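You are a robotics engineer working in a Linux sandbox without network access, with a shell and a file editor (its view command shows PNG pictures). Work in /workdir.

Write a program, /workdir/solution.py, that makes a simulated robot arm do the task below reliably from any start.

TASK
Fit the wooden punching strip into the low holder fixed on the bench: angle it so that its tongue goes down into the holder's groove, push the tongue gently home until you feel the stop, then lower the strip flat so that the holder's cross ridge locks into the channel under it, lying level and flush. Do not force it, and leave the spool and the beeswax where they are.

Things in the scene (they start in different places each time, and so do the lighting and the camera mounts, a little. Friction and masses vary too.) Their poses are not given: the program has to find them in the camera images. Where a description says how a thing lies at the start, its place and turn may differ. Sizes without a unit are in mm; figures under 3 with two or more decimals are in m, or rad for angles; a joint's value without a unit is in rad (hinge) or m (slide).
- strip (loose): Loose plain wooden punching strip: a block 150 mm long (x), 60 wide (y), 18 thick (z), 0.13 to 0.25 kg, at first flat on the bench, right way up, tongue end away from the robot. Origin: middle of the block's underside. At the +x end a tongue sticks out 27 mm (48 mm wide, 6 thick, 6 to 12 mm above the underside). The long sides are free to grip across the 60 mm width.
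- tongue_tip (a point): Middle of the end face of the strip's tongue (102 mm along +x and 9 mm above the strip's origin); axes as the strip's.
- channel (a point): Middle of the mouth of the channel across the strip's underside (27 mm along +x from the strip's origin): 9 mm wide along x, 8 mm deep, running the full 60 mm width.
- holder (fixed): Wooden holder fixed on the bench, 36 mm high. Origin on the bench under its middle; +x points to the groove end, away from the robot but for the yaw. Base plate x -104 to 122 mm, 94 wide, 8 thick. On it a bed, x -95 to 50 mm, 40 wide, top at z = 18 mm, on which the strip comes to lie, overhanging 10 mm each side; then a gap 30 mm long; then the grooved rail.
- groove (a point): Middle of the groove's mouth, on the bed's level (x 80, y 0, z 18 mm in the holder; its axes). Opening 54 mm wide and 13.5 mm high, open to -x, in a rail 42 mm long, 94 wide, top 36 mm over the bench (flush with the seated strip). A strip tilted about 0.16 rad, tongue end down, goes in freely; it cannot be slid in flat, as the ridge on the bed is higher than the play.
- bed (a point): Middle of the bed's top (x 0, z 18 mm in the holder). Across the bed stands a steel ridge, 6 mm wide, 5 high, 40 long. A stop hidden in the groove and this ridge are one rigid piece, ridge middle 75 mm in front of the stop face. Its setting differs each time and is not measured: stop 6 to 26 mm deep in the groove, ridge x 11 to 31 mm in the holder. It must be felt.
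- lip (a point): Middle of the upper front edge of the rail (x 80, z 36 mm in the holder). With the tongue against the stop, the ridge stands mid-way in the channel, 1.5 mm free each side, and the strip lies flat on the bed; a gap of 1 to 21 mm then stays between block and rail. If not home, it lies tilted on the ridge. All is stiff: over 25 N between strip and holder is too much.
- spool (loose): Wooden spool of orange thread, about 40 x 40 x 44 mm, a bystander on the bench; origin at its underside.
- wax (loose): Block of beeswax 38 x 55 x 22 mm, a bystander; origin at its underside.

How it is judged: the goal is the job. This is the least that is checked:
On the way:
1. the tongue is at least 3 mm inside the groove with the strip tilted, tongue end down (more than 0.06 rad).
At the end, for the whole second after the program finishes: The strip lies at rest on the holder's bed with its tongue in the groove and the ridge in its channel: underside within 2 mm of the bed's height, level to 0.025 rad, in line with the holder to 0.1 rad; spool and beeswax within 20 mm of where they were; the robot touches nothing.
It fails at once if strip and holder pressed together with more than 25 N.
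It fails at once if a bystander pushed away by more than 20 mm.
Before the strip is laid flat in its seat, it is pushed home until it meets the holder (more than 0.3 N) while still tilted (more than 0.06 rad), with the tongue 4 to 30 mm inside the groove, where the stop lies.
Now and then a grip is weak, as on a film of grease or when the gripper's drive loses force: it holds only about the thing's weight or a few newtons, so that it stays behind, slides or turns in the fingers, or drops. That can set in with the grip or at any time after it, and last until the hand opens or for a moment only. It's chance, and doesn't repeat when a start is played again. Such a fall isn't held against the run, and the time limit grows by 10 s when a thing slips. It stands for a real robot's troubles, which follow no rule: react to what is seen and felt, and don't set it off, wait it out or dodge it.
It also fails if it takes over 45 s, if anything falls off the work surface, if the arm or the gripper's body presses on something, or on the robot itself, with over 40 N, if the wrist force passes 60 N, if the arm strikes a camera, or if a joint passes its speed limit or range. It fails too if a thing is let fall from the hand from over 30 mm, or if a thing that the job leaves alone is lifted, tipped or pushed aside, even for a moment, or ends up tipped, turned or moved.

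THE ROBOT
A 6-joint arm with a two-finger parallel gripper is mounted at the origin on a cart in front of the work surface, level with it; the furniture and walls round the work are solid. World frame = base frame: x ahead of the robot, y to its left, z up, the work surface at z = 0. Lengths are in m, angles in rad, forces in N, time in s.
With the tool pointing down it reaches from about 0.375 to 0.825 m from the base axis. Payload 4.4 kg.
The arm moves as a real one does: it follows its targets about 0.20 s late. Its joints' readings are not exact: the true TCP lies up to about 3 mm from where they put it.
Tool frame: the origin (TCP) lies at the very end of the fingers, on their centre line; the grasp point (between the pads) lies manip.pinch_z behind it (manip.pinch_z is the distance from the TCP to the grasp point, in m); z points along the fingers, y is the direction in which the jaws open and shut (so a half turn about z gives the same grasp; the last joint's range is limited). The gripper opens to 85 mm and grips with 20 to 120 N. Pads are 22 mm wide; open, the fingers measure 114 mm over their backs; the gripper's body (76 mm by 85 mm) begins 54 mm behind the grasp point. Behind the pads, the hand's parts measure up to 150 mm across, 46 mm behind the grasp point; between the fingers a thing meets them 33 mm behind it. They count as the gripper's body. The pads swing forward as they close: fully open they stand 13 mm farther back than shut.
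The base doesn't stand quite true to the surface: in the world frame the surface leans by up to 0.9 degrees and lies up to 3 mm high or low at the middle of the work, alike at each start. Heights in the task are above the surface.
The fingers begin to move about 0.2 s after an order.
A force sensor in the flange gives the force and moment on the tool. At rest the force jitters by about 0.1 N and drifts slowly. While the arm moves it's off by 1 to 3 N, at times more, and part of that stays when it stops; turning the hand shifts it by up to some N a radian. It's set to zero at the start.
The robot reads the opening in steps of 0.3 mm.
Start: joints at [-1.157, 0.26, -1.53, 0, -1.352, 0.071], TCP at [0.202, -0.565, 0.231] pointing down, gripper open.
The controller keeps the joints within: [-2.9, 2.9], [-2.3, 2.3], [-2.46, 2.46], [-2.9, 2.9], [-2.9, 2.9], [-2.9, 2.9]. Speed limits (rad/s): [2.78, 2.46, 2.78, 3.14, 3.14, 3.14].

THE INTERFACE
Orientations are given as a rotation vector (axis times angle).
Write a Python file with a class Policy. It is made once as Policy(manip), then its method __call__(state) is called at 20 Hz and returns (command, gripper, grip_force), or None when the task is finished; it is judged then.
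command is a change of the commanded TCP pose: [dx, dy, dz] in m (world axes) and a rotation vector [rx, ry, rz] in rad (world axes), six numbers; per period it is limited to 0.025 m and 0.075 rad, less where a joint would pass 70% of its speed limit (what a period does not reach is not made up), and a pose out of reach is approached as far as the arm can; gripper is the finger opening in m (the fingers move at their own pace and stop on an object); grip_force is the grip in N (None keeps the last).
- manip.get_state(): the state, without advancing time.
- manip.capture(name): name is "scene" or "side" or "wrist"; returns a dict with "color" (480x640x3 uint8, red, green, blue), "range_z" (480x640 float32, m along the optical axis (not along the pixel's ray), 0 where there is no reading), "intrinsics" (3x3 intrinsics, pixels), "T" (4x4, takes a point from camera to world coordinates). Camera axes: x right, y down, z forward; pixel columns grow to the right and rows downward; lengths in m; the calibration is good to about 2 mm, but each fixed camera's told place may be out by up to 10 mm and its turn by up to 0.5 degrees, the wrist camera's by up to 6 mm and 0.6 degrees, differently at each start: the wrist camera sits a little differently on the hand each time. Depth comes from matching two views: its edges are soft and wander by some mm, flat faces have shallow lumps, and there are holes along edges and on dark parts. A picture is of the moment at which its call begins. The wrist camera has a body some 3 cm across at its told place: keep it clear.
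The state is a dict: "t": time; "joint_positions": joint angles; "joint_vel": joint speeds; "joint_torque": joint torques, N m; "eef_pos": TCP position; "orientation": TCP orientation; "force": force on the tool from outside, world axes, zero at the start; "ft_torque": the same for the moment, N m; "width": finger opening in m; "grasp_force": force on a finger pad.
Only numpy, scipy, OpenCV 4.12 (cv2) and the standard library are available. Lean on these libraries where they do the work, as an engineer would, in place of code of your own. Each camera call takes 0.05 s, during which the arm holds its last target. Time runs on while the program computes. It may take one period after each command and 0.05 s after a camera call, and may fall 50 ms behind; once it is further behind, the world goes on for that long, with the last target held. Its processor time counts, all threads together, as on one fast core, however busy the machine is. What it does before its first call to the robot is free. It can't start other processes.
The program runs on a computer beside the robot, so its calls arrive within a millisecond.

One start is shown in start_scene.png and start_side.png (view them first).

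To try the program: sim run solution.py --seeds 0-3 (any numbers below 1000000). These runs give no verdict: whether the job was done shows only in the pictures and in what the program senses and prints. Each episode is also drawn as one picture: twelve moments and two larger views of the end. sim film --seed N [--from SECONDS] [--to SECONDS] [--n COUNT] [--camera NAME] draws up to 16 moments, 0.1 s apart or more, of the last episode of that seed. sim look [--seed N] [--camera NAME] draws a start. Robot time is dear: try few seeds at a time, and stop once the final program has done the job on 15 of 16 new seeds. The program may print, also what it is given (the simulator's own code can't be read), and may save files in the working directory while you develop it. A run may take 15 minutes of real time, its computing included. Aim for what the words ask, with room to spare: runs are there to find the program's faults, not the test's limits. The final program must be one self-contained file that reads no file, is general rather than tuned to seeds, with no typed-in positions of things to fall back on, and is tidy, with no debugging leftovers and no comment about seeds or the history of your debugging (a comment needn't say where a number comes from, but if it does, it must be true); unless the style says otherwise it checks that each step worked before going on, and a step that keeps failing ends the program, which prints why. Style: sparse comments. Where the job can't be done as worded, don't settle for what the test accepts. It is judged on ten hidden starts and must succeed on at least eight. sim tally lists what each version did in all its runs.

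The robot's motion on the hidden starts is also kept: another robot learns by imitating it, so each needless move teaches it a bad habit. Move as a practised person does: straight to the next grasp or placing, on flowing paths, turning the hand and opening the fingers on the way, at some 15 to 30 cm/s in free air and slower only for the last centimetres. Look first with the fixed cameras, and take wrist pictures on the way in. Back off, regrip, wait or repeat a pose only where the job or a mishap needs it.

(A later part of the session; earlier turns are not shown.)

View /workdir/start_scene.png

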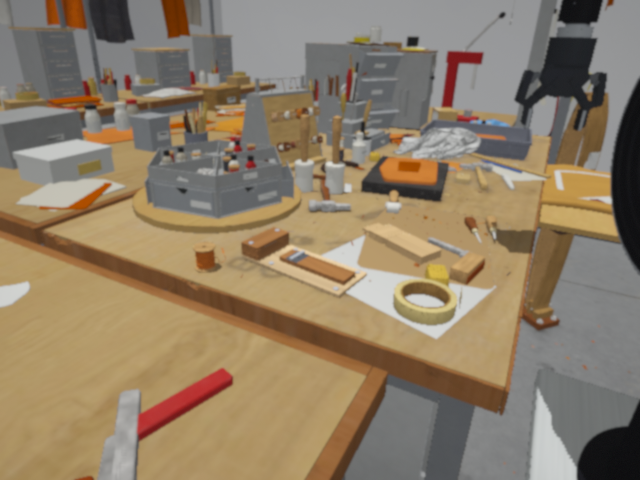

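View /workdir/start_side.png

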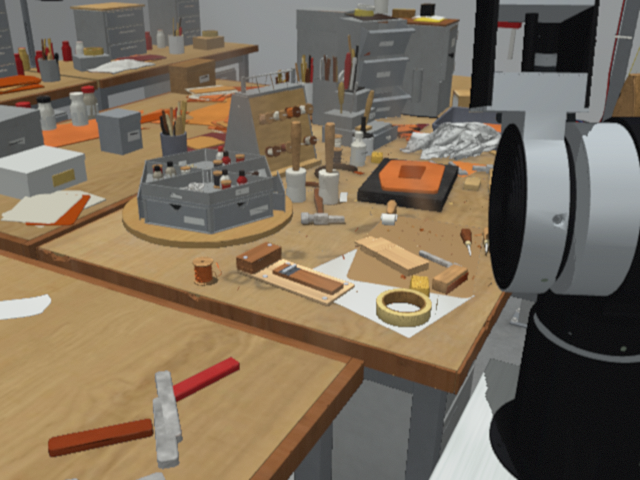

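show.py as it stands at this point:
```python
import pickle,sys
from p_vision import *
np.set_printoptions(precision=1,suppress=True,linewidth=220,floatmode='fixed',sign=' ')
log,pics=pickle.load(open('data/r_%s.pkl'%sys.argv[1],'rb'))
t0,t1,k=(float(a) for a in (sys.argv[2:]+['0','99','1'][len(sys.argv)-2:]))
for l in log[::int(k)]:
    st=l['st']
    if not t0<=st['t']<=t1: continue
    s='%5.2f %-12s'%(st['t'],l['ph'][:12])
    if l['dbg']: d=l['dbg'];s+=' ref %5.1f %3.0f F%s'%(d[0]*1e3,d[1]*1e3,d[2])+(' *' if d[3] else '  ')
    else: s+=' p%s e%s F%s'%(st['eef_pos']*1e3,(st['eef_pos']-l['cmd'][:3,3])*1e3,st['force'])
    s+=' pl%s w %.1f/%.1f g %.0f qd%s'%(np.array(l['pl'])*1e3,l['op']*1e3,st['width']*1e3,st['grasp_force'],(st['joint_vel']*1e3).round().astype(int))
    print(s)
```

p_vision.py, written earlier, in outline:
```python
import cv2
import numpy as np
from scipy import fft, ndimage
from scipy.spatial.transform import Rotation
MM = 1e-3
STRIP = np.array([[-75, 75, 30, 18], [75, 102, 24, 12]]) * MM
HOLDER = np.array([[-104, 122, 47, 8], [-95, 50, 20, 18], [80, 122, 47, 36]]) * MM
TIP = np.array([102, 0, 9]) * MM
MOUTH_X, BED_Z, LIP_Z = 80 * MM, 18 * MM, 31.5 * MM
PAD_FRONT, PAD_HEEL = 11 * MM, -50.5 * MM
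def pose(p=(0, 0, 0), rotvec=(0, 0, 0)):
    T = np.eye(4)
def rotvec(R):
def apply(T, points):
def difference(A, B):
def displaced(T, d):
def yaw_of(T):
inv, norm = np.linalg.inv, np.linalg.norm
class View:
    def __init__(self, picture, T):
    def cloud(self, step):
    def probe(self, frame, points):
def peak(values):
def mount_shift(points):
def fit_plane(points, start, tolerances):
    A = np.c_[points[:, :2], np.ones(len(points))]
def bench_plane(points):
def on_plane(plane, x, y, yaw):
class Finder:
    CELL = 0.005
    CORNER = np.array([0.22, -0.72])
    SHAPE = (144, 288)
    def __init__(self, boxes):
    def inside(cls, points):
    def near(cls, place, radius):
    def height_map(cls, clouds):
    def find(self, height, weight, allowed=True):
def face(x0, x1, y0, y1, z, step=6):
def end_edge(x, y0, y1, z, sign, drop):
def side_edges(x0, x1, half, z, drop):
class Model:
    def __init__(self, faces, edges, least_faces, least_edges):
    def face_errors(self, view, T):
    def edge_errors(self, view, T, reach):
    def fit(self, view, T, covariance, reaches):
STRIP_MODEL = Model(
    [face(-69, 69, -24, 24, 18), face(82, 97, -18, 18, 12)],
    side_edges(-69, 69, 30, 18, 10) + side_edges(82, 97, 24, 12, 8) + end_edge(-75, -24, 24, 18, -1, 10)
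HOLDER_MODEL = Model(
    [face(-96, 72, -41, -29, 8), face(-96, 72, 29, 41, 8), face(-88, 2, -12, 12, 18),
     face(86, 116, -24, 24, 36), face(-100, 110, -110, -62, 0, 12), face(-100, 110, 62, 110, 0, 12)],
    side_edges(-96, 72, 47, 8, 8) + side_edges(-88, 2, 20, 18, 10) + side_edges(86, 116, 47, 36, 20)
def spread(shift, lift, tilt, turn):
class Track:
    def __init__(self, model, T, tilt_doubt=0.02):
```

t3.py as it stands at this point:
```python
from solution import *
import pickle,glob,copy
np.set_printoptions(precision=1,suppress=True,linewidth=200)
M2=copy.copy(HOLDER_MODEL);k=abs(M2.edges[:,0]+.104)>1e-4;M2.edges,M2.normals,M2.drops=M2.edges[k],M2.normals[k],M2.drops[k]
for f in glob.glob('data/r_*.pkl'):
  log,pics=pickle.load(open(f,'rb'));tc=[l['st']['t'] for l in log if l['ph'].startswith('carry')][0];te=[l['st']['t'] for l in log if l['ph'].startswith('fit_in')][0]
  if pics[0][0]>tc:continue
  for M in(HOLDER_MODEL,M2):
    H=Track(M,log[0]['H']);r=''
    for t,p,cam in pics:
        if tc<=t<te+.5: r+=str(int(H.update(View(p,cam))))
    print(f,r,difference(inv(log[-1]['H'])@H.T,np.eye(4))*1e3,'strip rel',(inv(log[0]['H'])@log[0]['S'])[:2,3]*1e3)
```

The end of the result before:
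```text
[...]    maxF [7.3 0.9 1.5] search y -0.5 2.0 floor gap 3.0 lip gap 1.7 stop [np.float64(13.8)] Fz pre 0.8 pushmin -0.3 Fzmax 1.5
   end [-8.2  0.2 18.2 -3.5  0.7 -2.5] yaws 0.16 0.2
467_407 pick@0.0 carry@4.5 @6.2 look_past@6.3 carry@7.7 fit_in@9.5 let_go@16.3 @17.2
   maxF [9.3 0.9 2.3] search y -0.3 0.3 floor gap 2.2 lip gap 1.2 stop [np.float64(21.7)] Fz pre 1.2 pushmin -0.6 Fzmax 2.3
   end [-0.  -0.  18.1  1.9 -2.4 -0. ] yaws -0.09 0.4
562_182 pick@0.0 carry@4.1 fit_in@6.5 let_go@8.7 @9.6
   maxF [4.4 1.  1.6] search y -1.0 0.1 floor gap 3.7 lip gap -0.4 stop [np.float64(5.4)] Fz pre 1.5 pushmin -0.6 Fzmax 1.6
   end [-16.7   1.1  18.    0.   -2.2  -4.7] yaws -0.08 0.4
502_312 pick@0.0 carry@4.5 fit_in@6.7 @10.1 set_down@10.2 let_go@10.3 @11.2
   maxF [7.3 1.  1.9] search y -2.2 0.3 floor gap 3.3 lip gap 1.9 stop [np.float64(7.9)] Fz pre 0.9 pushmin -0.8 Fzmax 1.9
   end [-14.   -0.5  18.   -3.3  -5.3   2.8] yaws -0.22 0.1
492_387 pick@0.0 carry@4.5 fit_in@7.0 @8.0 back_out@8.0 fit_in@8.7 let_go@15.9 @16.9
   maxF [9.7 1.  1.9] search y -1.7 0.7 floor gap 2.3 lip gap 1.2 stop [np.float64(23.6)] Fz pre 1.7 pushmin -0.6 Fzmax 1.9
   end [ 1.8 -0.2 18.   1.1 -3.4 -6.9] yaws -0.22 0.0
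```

```bash
cd /workdir; python3 show.py 562_182 4 9.8 2| cut -c1-135; python3 show.py 492_387 7.8 11 2| cut -c1-125
```

View /workdir/pics/film_31_17.png

```text
 4.00 pick/grip/ho p[ 497.4 -427.8    0.8] e[ 0.5  0.4  0.5] F[-1.5 -2.9  0.3] pl[ -31.6 -208.9    9.1   11.3] w 59.5/67.3 g 0 qd[ 0  0
 4.10 carry/follow p[ 497.4 -428.0    0.9] e[ 0.6  0.1 -5.5] F[-0.4 -1.2  9.2] pl[ -31.4 -208.8    8.9   12.0] w 59.5/59.6 g 12 qd[  0 
 4.25 carry/follow p[ 497.3 -428.1    0.9] e[  0.7  -0.2 -25.0] F[-0.2 -1.4  7.5] pl[ -31.4 -208.9    9.1   10.4] w 59.5/59.6 g 12 qd[ 
 4.40 carry/follow p[ 497.0 -427.9    2.2] e[ -1.0 -16.3 -46.0] F[-0.7 -3.2 -2.1] pl[ -31.8 -208.9   10.3   11.6] w 45.0/59.9 g 3 qd[  
 4.55 carry/follow p[ 492.6 -425.5   18.9] e[ -7.7 -41.0 -34.5] F[-2.2 -5.1 -3.0] pl[ -35.9 -207.8   26.2   19.6] w 45.0/59.9 g 3 qd[  
 4.70 carry/follow p[ 498.5 -415.5   46.5] e[ -3.9 -56.2 -10.9] F[-1.2 -3.6 -2.0] pl[ -29.7 -200.2   53.1   26.5] w 45.0/59.9 g 3 qd[ 2
 4.85 carry/follow p[ 502.8 -390.9   59.2] e[ -2.0 -56.4  -2.4] F[-0.2 -3.5 -0.1] pl[ -26.3 -179.2   62.9   58.0] w 45.0/59.9 g 3 qd[ 3
 5.00 carry/follow p[ 503.6 -364.0   62.0] e[ -4.0 -53.7  -3.9] F[-1.7 -1.9 -1.1] pl[ -26.3 -157.5   61.7   98.7] w 45.0/59.9 g 3 qd[ 2
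 5.15 carry/follow p[ 502.5 -337.2   64.8] e[ -8.7 -51.7  -5.4] F[-2.8 -3.4 -0.5] pl[ -28.6 -136.8   60.0  142.9] w 45.0/59.9 g 3 qd[ 2
 5.30 carry/follow p[ 505.0 -312.8   69.7] e[ -9.6 -51.9  -4.4] F[-1.6 -2.5 -1.5] pl[ -27.3 -116.4   60.7  178.0] w 45.0/59.9 g 3 qd[ 2
 5.45 carry/follow p[ 509.0 -288.9   74.2] e[ -8.4 -45.8  -2.0] F[-1.5 -2.2  0.0] pl[-25.0 -98.1  61.2 221.8] w 45.0/59.9 g 3 qd[ 263  
 5.55 carry/follow p[ 510.9 -272.0   76.6] e[-11.1 -59.2  -1.1] F[-2.2 -2.7  0.1] pl[-24.5 -84.8  60.8 252.9] w 45.0/59.9 g 3 qd[ 312  
 5.70 carry/follow p[ 515.7 -246.9   79.0] e[ -8.9 -49.8   3.2] F[-2.3 -2.2 -0.6] pl[-22.3 -63.2  59.8 290.4] w 45.0/59.9 g 3 qd[ 270  
 5.80 carry/follow p[ 518.8 -229.2   79.3] e[ -9.8 -43.7  14.4] F[-3.2 -2.0 -1.4] pl[-20.9 -46.6  58.4 303.5] w 45.0/59.9 g 3 qd[303   
 5.95 carry/follow p[ 525.8 -204.0   77.6] e[ -4.1 -20.0  17.4] F[-1.6 -1.4  1.0] pl[-15.9 -21.3  57.0 304.5] w 45.0/59.9 g 3 qd[190  -
 6.05 carry/follow p[ 527.5 -193.6   72.3] e[ -3.9 -10.5  18.0] F[-1.2 -0.4  1.0] pl[-14.7 -11.2  52.3 298.2] w 45.0/59.9 g 3 qd[ 128  
 6.20 carry/follow p[ 529.4 -186.5   65.2] e[-2.8 -3.5 14.2] F[-2.5 -1.8 -0.2] pl[-13.2  -3.9  46.1 290.6] w 45.0/59.9 g 3 qd[ 35  22 -
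 6.30 carry/follow p[ 531.1 -185.3   61.1] e[-2.2 -2.3 13.9] F[-2.0 -2.0  0.2] pl[-11.7  -2.9  42.1 289.9] w 45.0/59.9 g 3 qd[  5  80  
 6.45 carry/follow p[ 529.8 -184.1   51.7] e[-3.9 -1.2  6.1] F[-2.1 -2.3  0.0] pl[-13.1  -1.7  32.1 296.1] w 45.0/59.9 g 3 qd[  0  96  
 6.55 fit_in       ref  -9.0 291 F[-0.4  0.5 -1.0]   pl[-13.7  -1.2  26.8 298.8] w 45.0/59.9 g 3 qd[  0  59   0   9  46   1]
 6.65 fit_in       ref  -7.8 286 F[ 0.2  0.2 -0.3]   pl[-13.4  -0.7  24.2 298.7] w 45.0/59.9 g 3 qd[ 8 17  0  8 36 -1]
 6.80 fit_in       ref  -6.0 279 F[-0.7  0.2 -0.1]   pl[-10.9  -0.1  23.9 294.3] w 45.0/59.9 g 3 qd[ 4 -1  0  6 42  0]
 6.90 fit_in       ref  -4.8 274 F[-0.2  0.6 -0.2]   pl[ -9.0  -0.0  23.9 289.0] w 45.0/59.9 g 3 qd[ 1  0 -1  8 68  0]
 7.00 fit_in       ref  -3.6 269 F[-0.1  0.2 -0.1]   pl[ -6.6  -0.2  23.8 282.3] w 45.0/59.9 g 3 qd[-1 -1  0  8 65  2]
 7.10 fit_in       ref  -2.4 265 F[-0.9  0.3 -0.2]   pl[ -4.0  -0.3  24.3 273.8] w 45.0/59.9 g 3 qd[  0 -20   2   7  62   4]
 7.25 fit_in       ref  -0.6 258 F[-0.3  0.1  0.6]   pl[  0.5  -0.7  27.4 260.8] w 45.0/59.9 g 3 qd[  0 -35  -2   3  52   9]
 7.35 fit_in       ref   0.4 253 F[ 0.6  0.5  0.2]   pl[  2.1  -1.0  28.4 254.3] w 45.0/59.9 g 3 qd[  0 -27 -45   0  56  11]
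 7.45 fit_in       ref   1.3 250 F[ 0.3  0.5  0.4]   pl[  1.6  -0.9  27.4 252.1] w 45.0/59.9 g 3 qd[  0 -11 -49   0  50   8]
 7.60 fit_in       ref   2.6 245 F[ 0.3  0.0  0.4]   pl[  1.2  -0.7  25.6 249.6] w 45.0/59.9 g 3 qd[  6  -1 -17   0  35   4]
 7.70 fit_in       ref   3.3 242 F[-0.2  0.0  0.3]   pl[  2.0  -0.3  25.1 246.9] w 45.0/59.9 g 3 qd[ 5 -3 -9  1 43  2]
 7.80 fit_in       ref   4.0 239 F[-0.3 -0.1  0.5]   pl[  3.0  -0.2  25.0 243.5] w 45.0/59.9 g 3 qd[  0  -7 -15   1  38   2]
 7.90 fit_in       ref   4.6 237 F[ 0.0  0.1  0.4]   pl[   3.6    0.0   25.0  240.5] w 45.0/59.9 g 3 qd[ -1  -9 -15  21  32   1]
 8.05 fit_in       ref   5.5 233 F[ 0.0  0.0  0.9]   pl[   4.5    0.1   25.0  236.7] w 45.0/59.9 g 3 qd[ 0 -6 -9  0 25  0]
 8.15 fit_in       ref   6.1 231 F[-2.1 -0.1  1.5]   pl[   5.1    0.0   25.0  234.5] w 45.0/59.9 g 3 qd[ -1  -4 -11  -1  19   0]
 8.25 fit_in       ref   6.7 228 F[-2.7  0.0  0.7]   pl[   5.4    0.0   24.7  232.7] w 45.0/59.9 g 2 qd[ -1  -3 -12   0  36   1]
 8.40 fit_in       ref   5.3 220 F[-2.4 -0.5  1.0] * pl[  5.4  -0.4  21.9 254.2] w 45.0/59.9 g 2 qd[  1 -22 -38  -1  39   1]
 8.50 fit_in       ref   5.2 212 F[-0.8  0.1  0.7] * pl[   6.0    0.1   21.6  246.4] w 45.0/59.9 g 1 qd[  -1  -83 -129   28  183   -1]
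 8.60 fit_in       ref   5.3 203 F[ 0.4 -0.7  1.3] * pl[   5.7    0.9   21.9  233.6] w 45.0/59.9 g 0 qd[   0 -145 -194   11  169  -47]
 8.70 let_go/hold  ref   5.5 193 F[ 0.6  0.4  0.7] * pl[ -32.1 -207.0    7.7   -2.9] w 73.0/59.9 g 0 qd[   0 -149 -169   14  173  -25]
 8.85 let_go/hold  p[ 548.1 -181.9   36.7] e[ 0.9  1.4  3.2] F[-1.9 -1.5  0.5] pl[ -32.1 -207.0    7.7   -2.9] w 73.0/59.9 g 0 qd[-21 -
 8.95 let_go/hold  p[ 547.9 -182.8   36.4] e[ 0.7  0.5  3.0] F[-2.6 -1.6  0.7] pl[ -32.1 -207.0    7.7   -2.9] w 73.0/59.9 g 0 qd[-16  
 9.05 let_go/move/ p[ 548.3 -183.4   36.1] e[ 1.1 -0.1  1.1] F[-1.4 -1.9  0.5] pl[ -32.1 -207.0    7.7   -2.9] w 73.0/72.2 g 0 qd[-9  0
 9.15 let_go/move/ p[ 548.4 -183.7   36.0] e[ 1.2 -0.4 -6.4] F[-2.0 -1.7  0.8] pl[ -32.1 -207.0    7.7   -2.9] w 73.0/73.0 g 0 qd[-2  0
 9.25 let_go/move/ p[ 548.4 -183.8   36.0] e[  1.2  -0.5 -19.9] F[-1.9 -1.4  0.8] pl[ -32.1 -207.0    7.7   -2.9] w 73.0/73.0 g 0 qd[ 0
 9.35 let_go/move/ p[ 546.9 -183.4   37.4] e[ -0.3  -0.1 -31.2] F[-1.0 -2.1 -0.8] pl[ -32.1 -207.0    7.7   -2.9] w 73.0/73.0 g 0 qd[  
 9.45 let_go/move/ p[ 542.8 -182.6   45.1] e[ -4.4   0.8 -31.6] F[-2.3 -2.0 -0.4] pl[ -32.1 -207.0    7.7   -2.9] w 73.0/73.0 g 0 qd[  
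 9.55 let_go/move/ p[ 542.2 -182.5   58.2] e[ -5.0   0.9 -21.2] F[-2.7 -3.1 -0.1] pl[ -32.1 -207.0    7.7   -2.9] w 73.0/73.0 g 0 qd[  
 7.80 fit_in       ref   0.9 251 F[-0.3 -0.4 -0.4]   pl[ -2.7  -1.2  22.8 262.7] w 45.0/59.4 g 27 qd[ -1 -32 -28   6  60   3]
 7.90 fit_in       ref   1.8 248 F[-0.1 -0.1 -0.7]   pl[ -0.8  -1.6  24.3 255.8] w 45.0/59.4 g 27 qd[ -1 -35 -16   9  50   1]
 8.00 back_out/fol p[ 468.3 -380.3   41.8] e[ 1.9 -2.2 -0.4] F[-6.2  0.9 -2.3] pl[  0.9  -1.8  25.6 250.3] w 45.0/59.4 g 27 q
 8.15 back_out/fol p[ 468.6 -380.4   42.1] e[ 4.4 -2.8 -1.3] F[-6.5  1.5 -2.0] pl[  1.3  -1.8  26.1 248.4] w 45.0/59.4 g 27 q
 8.25 back_out/fol p[ 467.9 -379.9   42.3] e[ 5.4 -2.8 -2.4] F[-0.8 -0.3 -2.2] pl[  0.5  -1.5  26.1 250.8] w 45.0/59.4 g 27 q
 8.40 back_out/fol p[ 462.5 -376.8   44.4] e[ 0.9  0.2 -2.0] F[-1.1  0.5 -2.4] pl[ -5.7   0.1  26.4 270.8] w 45.0/59.4 g 27 q
 8.50 back_out/fol p[ 462.2 -376.5   46.3] e[ 1.0  0.4 -1.3] F[-0.9 -0.0 -2.6] pl[ -6.3   0.3  27.5 278.4] w 45.0/59.4 g 27 q
 8.60 back_out/fol p[ 462.9 -376.2   47.6] e[ 2.6  0.4 -1.6] F[-1.2  0.1 -2.3] pl[ -5.9   0.8  28.1 285.3] w 45.0/59.4 g 27 q
 8.75 fit_in       ref  -8.4 289 F[ 0.0 -0.7 -0.6]   pl[ -6.8   0.5  26.2 302.8] w 45.0/59.4 g 27 qd[  12   87   87  -35 -116
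 8.85 fit_in       ref  -7.2 284 F[ 0.6  0.2 -0.4]   pl[ -7.7   0.4  24.8 310.3] w 45.0/59.4 g 27 qd[  7  21   4 -13  -1   5]
 8.95 fit_in       ref  -6.0 279 F[-0.7  0.5  0.8]   pl[ -7.7   0.4  24.8 310.3] w 45.0/59.4 g 27 qd[  0 -18 -18   0  25   0]
 9.10 fit_in       ref  -4.2 272 F[ 0.1 -0.2 -0.2]   pl[ -5.4   0.3  24.6 297.7] w 45.0/59.4 g 27 qd[   0  -89 -127    0  108
 9.20 fit_in       ref  -3.0 267 F[-0.4  0.0  0.1]   pl[ -5.4   0.5  25.5 289.2] w 45.0/59.4 g 27 qd[  0 -88 -98  -1 122   0]
 9.30 fit_in       ref  -1.8 262 F[-0.9 -0.2 -0.0]   pl[ -3.6   0.4  27.1 278.4] w 45.0/59.4 g 27 qd[  0 -58 -57  43 100   1]
 9.40 fit_in       ref  -0.6 258 F[ 0.4  0.3  0.1]   pl[ -1.4   1.1  27.6 268.7] w 45.0/59.4 g 27 qd[-12 -24 -34  33  84  -1]
 9.55 fit_in       ref   0.9 251 F[ 0.4  0.3  0.4]   pl[ -0.4   0.4  26.2 260.9] w 45.0/59.4 g 27 qd[-19   1 -25  20  59 -12]
 9.65 fit_in       ref   1.8 248 F[ 0.8  0.7  0.1]   pl[ -0.0   0.0  24.9 256.9] w 45.0/59.4 g 27 qd[-13  -2 -26  19  59  -7]
 9.75 fit_in       ref   2.6 245 F[-0.0 -0.3  0.3]   pl[  0.6  -0.1  24.3 252.8] w 45.0/59.4 g 27 qd[ -7 -14 -22  13  49  -7]
 9.90 fit_in       ref   3.7 240 F[ 0.2  0.2  0.4]   pl[  2.3  -0.3  25.0 245.9] w 45.0/59.4 g 27 qd[ -3 -17 -13   9  34  -3]
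10.00 fit_in       ref   4.3 238 F[-0.2  0.3 -0.2]   pl[  3.3  -0.4  25.4 242.1] w 45.0/59.4 g 27 qd[ -2 -10 -10  10  35  -4]
10.10 fit_in       ref   4.9 235 F[-0.4  0.2  0.4]   pl[  4.1  -0.4  25.4 239.0] w 45.0/59.4 g 27 qd[ -3  -3 -12   7  30  -2]
10.20 fit_in       ref   5.5 233 F[-0.3  0.1  0.1]   pl[  4.5  -0.3  25.0 236.7] w 45.0/59.4 g 27 qd[ -2  -2 -11   8  29  -4]
10.35 fit_in       ref   6.4 229 F[-0.3 -0.2  0.4]   pl[  5.2  -0.2  24.6 233.6] w 45.0/59.4 g 27 qd[ 0 -4 -8  7 26 -3]
10.45 fit_in       ref   7.0 227 F[-0.2  0.3  0.5]   pl[  6.0  -0.3  24.6 231.0] w 45.0/59.4 g 27 qd[-1 -6 -8  8 28 -4]
10.55 fit_in       ref   7.6 225 F[ 0.0  0.1 -0.1]   pl[  6.6  -0.3  24.6 228.3] w 45.0/59.4 g 27 qd[ -2  -7 -10   7  28  -4]
10.70 fit_in       ref   8.9 221 F[-0.0  0.3  0.1]   pl[  8.0  -0.3  24.7 224.6] w 45.0/59.4 g 27 qd[-1 -6 -8  6 21 -1]
10.80 fit_in       ref   9.5 219 F[-0.6  0.4  0.3]   pl[  8.5  -0.3  24.6 222.4] w 45.0/59.4 g 27 qd[-1 -4 -7  6 29 -2]
10.90 fit_in       ref  10.1 216 F[-0.3  0.4 -0.0]   pl[  9.2  -0.3  24.5 219.8] w 45.0/59.4 g 27 qd[ -1  -5 -10   7  28  -3]
11.00 fit_in       ref  10.7 214 F[-0.3  0.3  0.2]   pl[  9.7  -0.3  24.3 217.5] w 45.0/59.4 g 27 qd[ -1  -5 -10   7  27  -3]
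```

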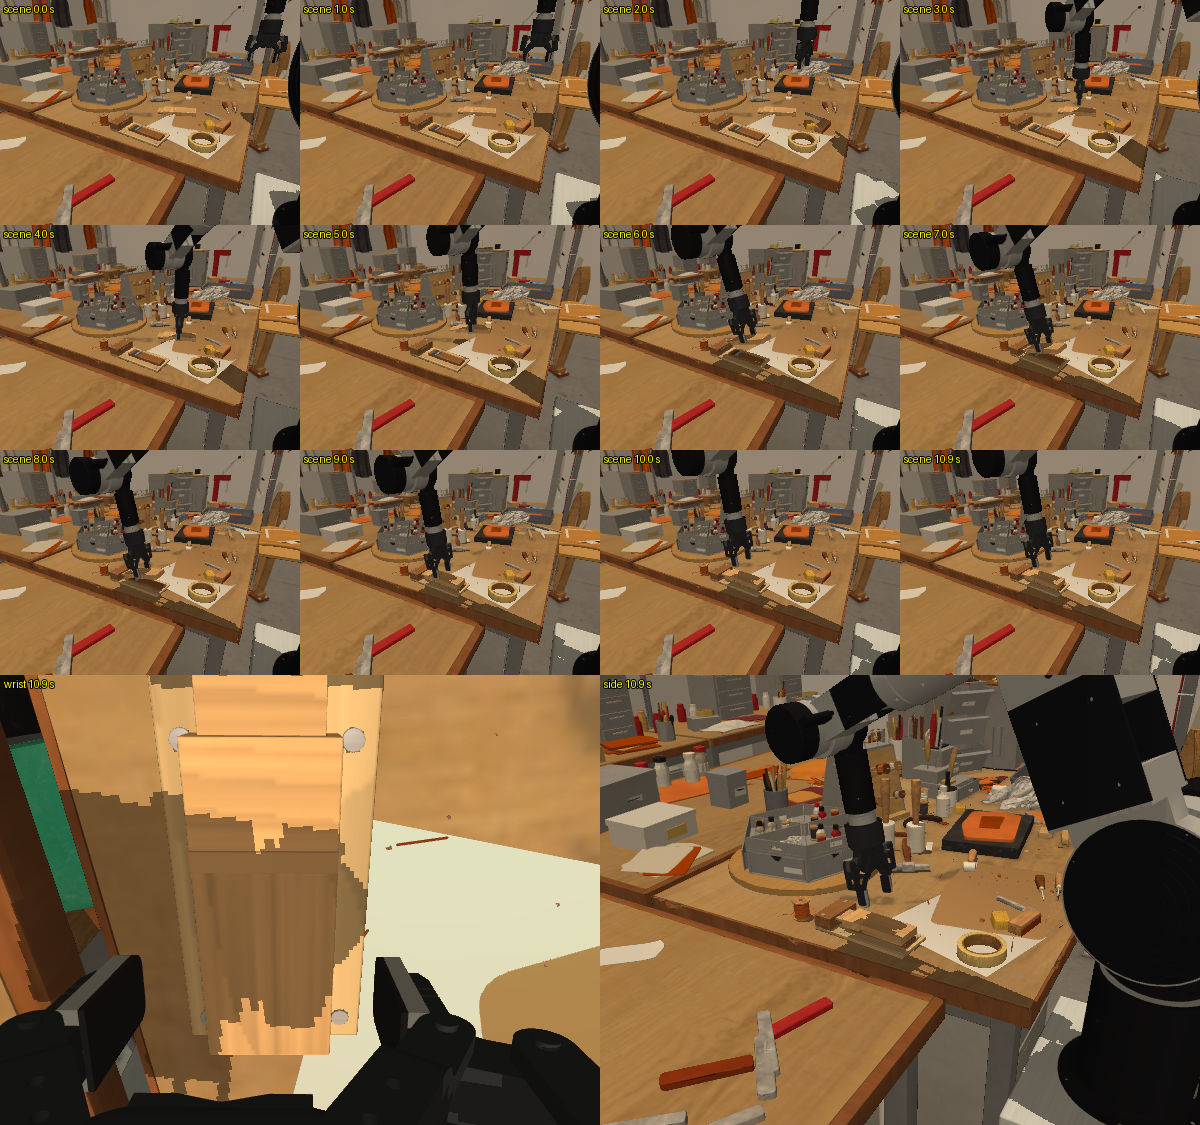

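```bash
cd /workdir; python3 show.py 562_182 5.6 7.5 | sed 's/ e\[.*pl\[/ pl[/; s/ w .* qd/ qd/'; cat > t5.py <<'E'
import pickle,glob,os
from p_vision import *
np.set_printoptions(precision=1,suppress=True,linewidth=220,sign=' ',floatmode='fixed')
for f in sorted(glob.glob('data/r_*.pkl'),key=os.path.getmtime):
    log,_=pickle.load(open(f,'rb'))
    for i in range(1,len(log)):
        if log[i]['ph']=='fit_in' and log[i-1]['ph']!='fit_in':
            pl=[]
            for l in log[i:]:
                if l['ph']!='fit_in' or l['G'] is None:break
                pl.append(l['pl'])
            pl=np.array(pl)*1e3
            k=[np.argmax(pl[:,0]>d) for d in(-6,-4,-2,-1,0,1,2,4) if (pl[:,0]>d).any()]
            print(f[7:-4],log[i-1]['ph'][:5],'z',pl[k,2],'y',pl[k,1])
E
python3 t5.py
```

```text
 5.65 carry/follow p[ 514.1 -254.5   78.4] pl[-23.1 -69.9  60.2 280.4] qd[ 287  111  140    0 -261  461]
 5.70 carry/follow p[ 515.7 -246.9   79.0] pl[-22.3 -63.2  59.8 290.4] qd[ 270   82   95    0 -213  464]
 5.75 carry/follow p[ 517.0 -238.9   79.4] pl[-21.7 -56.0  59.4 299.2] qd[ 294   43   39   45 -161  425]
 5.80 carry/follow p[ 518.8 -229.2   79.3] pl[-20.9 -46.6  58.4 303.5] qd[303   1   1  94 -73 354]
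 5.90 carry/follow p[ 524.7 -211.3   78.6] pl[-16.4 -28.7  58.0 303.3] qd[235  -4 -28  95   0 208]
 5.95 carry/follow p[ 525.8 -204.0   77.6] pl[-15.9 -21.3  57.0 304.5] qd[190  -5 -70  71   2 193]
 6.00 carry/follow p[ 526.1 -198.0   75.5] pl[-16.0 -15.4  54.9 305.6] qd[ 161    1 -110   39  154  164]
 6.05 carry/follow p[ 527.5 -193.6   72.3] pl[-14.7 -11.2  52.3 298.2] qd[ 128    0 -123   21  196  127]
 6.15 carry/follow p[ 528.7 -187.9   67.0] pl[-13.9  -5.4  47.6 292.9] qd[ 61   2 -69   9 116  64]
 6.20 carry/follow p[ 529.4 -186.5   65.2] pl[-13.2  -3.9  46.1 290.6] qd[ 35  22 -27  11  97  39]
 6.25 carry/follow p[ 530.5 -185.8   63.5] pl[-12.1  -3.1  44.6 288.1] qd[ 15  51   1  19  89  22]
 6.30 carry/follow p[ 531.1 -185.3   61.1] pl[-11.7  -2.9  42.1 289.9] qd[  5  80   0  19  74  11]
 6.40 carry/follow p[ 530.5 -184.4   54.8] pl[-12.4  -2.1  35.5 293.4] qd[   0  105    1   13   48    3]
 6.45 carry/follow p[ 529.8 -184.1   51.7] pl[-13.1  -1.7  32.1 296.1] qd[  0  96   0  12  47   1]
 6.50 carry/follow p[ 529.5 -183.7   48.9] pl[-13.5  -1.4  29.1 297.8] qd[  0  81   0  11  53   0]
 6.55 fit_in       ref  -9.0 291 F[-0.4  0.5 -1.0]   pl[-13.7  -1.2  26.8 298.8] qd[  0  59   0   9  46   1]
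 6.60 fit_in       ref  -8.4 289 F[-0.0  0.2 -0.9]   pl[-13.7  -1.0  25.2 299.1] qd[ 0 37 -1  7 37  0]
 6.65 fit_in       ref  -7.8 286 F[ 0.2  0.2 -0.3]   pl[-13.4  -0.7  24.2 298.7] qd[ 8 17  0  8 36 -1]
 6.70 fit_in       ref  -7.2 284 F[-0.6 -0.1 -0.6]   pl[-12.7  -0.5  24.0 298.9] qd[  8   0   0   7  42   0]
 6.80 fit_in       ref  -6.0 279 F[-0.7  0.2 -0.1]   pl[-10.9  -0.1  23.9 294.3] qd[ 4 -1  0  6 42  0]
 6.85 fit_in       ref  -5.4 277 F[-0.9  0.2  0.0]   pl[-10.1  -0.0  23.9 292.0] qd[ 1 -1  1  6 50  0]
 6.90 fit_in       ref  -4.8 274 F[-0.2  0.6 -0.2]   pl[ -9.0  -0.0  23.9 289.0] qd[ 1  0 -1  8 68  0]
 6.95 fit_in       ref  -4.2 272 F[ 0.4  0.4 -0.5]   pl[ -7.8  -0.1  23.8 285.6] qd[  0   1   0   8  67  21]
 7.00 fit_in       ref  -3.6 269 F[-0.1  0.2 -0.1]   pl[ -6.6  -0.2  23.8 282.3] qd[-1 -1  0  8 65  2]
 7.05 fit_in       ref  -3.0 267 F[-0.1  0.4 -0.2]   pl[ -5.3  -0.2  23.9 278.9] qd[ 1 -8  0  8 63  8]
 7.10 fit_in       ref  -2.4 265 F[-0.9  0.3 -0.2]   pl[ -4.0  -0.3  24.3 273.8] qd[  0 -20   2   7  62   4]
 7.20 fit_in       ref  -1.2 260 F[-1.0 -0.2  0.0]   pl[ -0.9  -0.6  26.2 264.9] qd[  0 -34   0   6  51   2]
 7.25 fit_in       ref  -0.6 258 F[-0.3  0.1  0.6]   pl[  0.5  -0.7  27.4 260.8] qd[  0 -35  -2   3  52   9]
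 7.30 fit_in       ref  -0.1 255 F[ 0.5  0.7  0.0]   pl[  1.7  -0.9  28.2 256.9] qd[  0 -33 -25   0  59  11]
 7.35 fit_in       ref   0.4 253 F[ 0.6  0.5  0.2]   pl[  2.1  -1.0  28.4 254.3] qd[  0 -27 -45   0  56  11]
 7.40 fit_in       ref   0.9 251 F[ 0.1  0.6  0.3]   pl[  2.0  -1.0  28.1 252.9] qd[  0 -19 -52  -1  52  10]
 7.45 fit_in       ref   1.3 250 F[ 0.3  0.5  0.4]   pl[  1.6  -0.9  27.4 252.1] qd[  0 -11 -49   0  50   8]
 7.50 fit_in       ref   1.8 248 F[ 0.5  0.8  0.3]   pl[  1.2  -0.9  26.7 251.5] qd[  1  -7 -39   0  47   6]
502_352 carry z [ 26.0  25.3  24.1  23.5  23.0  22.9  23.8  25.1] y [-0.7 -0.6 -0.1  0.1  0.3  0.3  0.0 -0.4]
482_347 carry z [ 25.3  25.2  23.3  24.0  24.7  25.4  25.8  24.2] y [-0.9 -1.2  0.2  0.0 -0.2 -0.4 -0.6 -0.1]
522_192 carry z [ 26.9  26.8  26.8  26.6  26.1  24.9  25.5  25.2] y [-0.5 -0.7 -0.9 -1.0 -0.8  0.4  0.4  0.8]
567_197 carry z [ 22.6  23.9  24.6  25.7  25.9  25.7  25.3  24.8] y [ 0.4  0.4  0.3  0.3  0.4  0.5  0.5  0.7]
512_232 carry z [ 30.5  26.4  24.9  24.6  24.0  22.4  22.8  24.5] y [-1.5 -0.1  1.2  1.5  1.5  0.4  0.1 -0.2]
547_237 carry z [ 24.1  23.3  23.7  24.6  25.1  25.4  25.7  24.6] y [ 0.0  0.7  1.0  1.1  1.2  1.2  1.3 -0.2]
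547_237 back_ z [ 26.4  26.4  25.7  26.1  26.3  26.3  25.3  25.2] y [-0.5 -0.4 -0.2 -0.3 -0.5 -0.5 -0.5 -0.0]
532_312 carry z [ 29.5  26.9  25.1  24.6  20.8  22.1  23.0  24.6] y [-0.8 -0.2 -0.4 -0.5  0.9  0.4  0.1 -0.3]
472_412 carry z [ 27.1  27.0  26.9  26.7  23.8  24.3  25.2  25.3] y [-0.6 -1.1 -1.5 -1.5 -0.1 -0.3 -0.4 -0.4]
472_412 back_ z [ 26.5  26.7  23.6  24.4  25.2  25.8  26.2  24.4] y [-0.0 -2.6  0.6  0.6  0.6  0.5  0.6  0.2]
517_167 carry z [ 24.0  23.2  24.0  24.5  25.4  25.6  25.4  24.5] y [ 0.0  0.3  0.2  0.3  0.4  0.4  0.5  0.5]
532_327 carry z [ 24.9  24.8  23.9  24.4  25.3  25.6  25.5  24.6] y [-1.1 -1.1 -0.0 -0.1 -0.3 -0.3 -0.3 -0.3]
552_187 carry z [ 22.4  24.1  24.9  25.6  26.1  26.1  25.5  24.2] y [-0.0 -0.0 -0.1 -0.2 -0.2 -0.2 -0.2 -0.2]
502_377 carry z [ 24.8  24.8  25.6  26.0  26.1  25.9  25.1  24.9] y [-0.5 -0.7 -1.1 -1.2 -0.4 -0.3 -0.6 -0.4]
582_182 carry z [ 27.4  26.9  25.4  25.3  25.2  25.2  25.4  25.1] y [-0.5 -0.9 -1.1 -1.2 -0.5 -0.3  0.2  0.7]
577_197 carry z [ 23.6  22.7  23.9  24.6  25.2  25.8  25.2] y [ 0.8  2.3  2.4  2.0  1.3  0.4 -0.0]
577_197 back_ z [ 28.6  26.5  27.6  27.0  25.5  24.4  24.3  25.3] y [-0.8  1.2  0.4 -0.3 -0.5 -0.3 -0.2 -0.4]
467_407 carry z [ 27.8  25.2  23.9  23.6  23.4  23.3  23.2  24.1] y [-0.6 -0.2  0.0  0.3  0.2  0.1  0.0 -0.3]
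562_182 carry z [ 23.9  24.3  26.2  26.2  27.4  28.2  28.4  25.0] y [-0.2 -0.3 -0.6 -0.6 -0.7 -0.9 -1.0  0.1]
502_312 carry z [ 26.9  26.8  26.9  26.1  25.4  25.8  26.0  24.6] y [-1.2 -1.8 -2.0 -2.2 -0.5 -0.4 -0.1 -0.1]
492_387 carry z [ 27.8  27.7  27.5  24.3] y [-1.9 -1.9 -2.5 -1.6]
492_387 back_ z [ 24.6  27.1  27.6  26.8  24.4  24.4  25.0  25.4] y [ 0.3  0.4  1.1  0.7 -0.1 -0.2 -0.3 -0.4]
```

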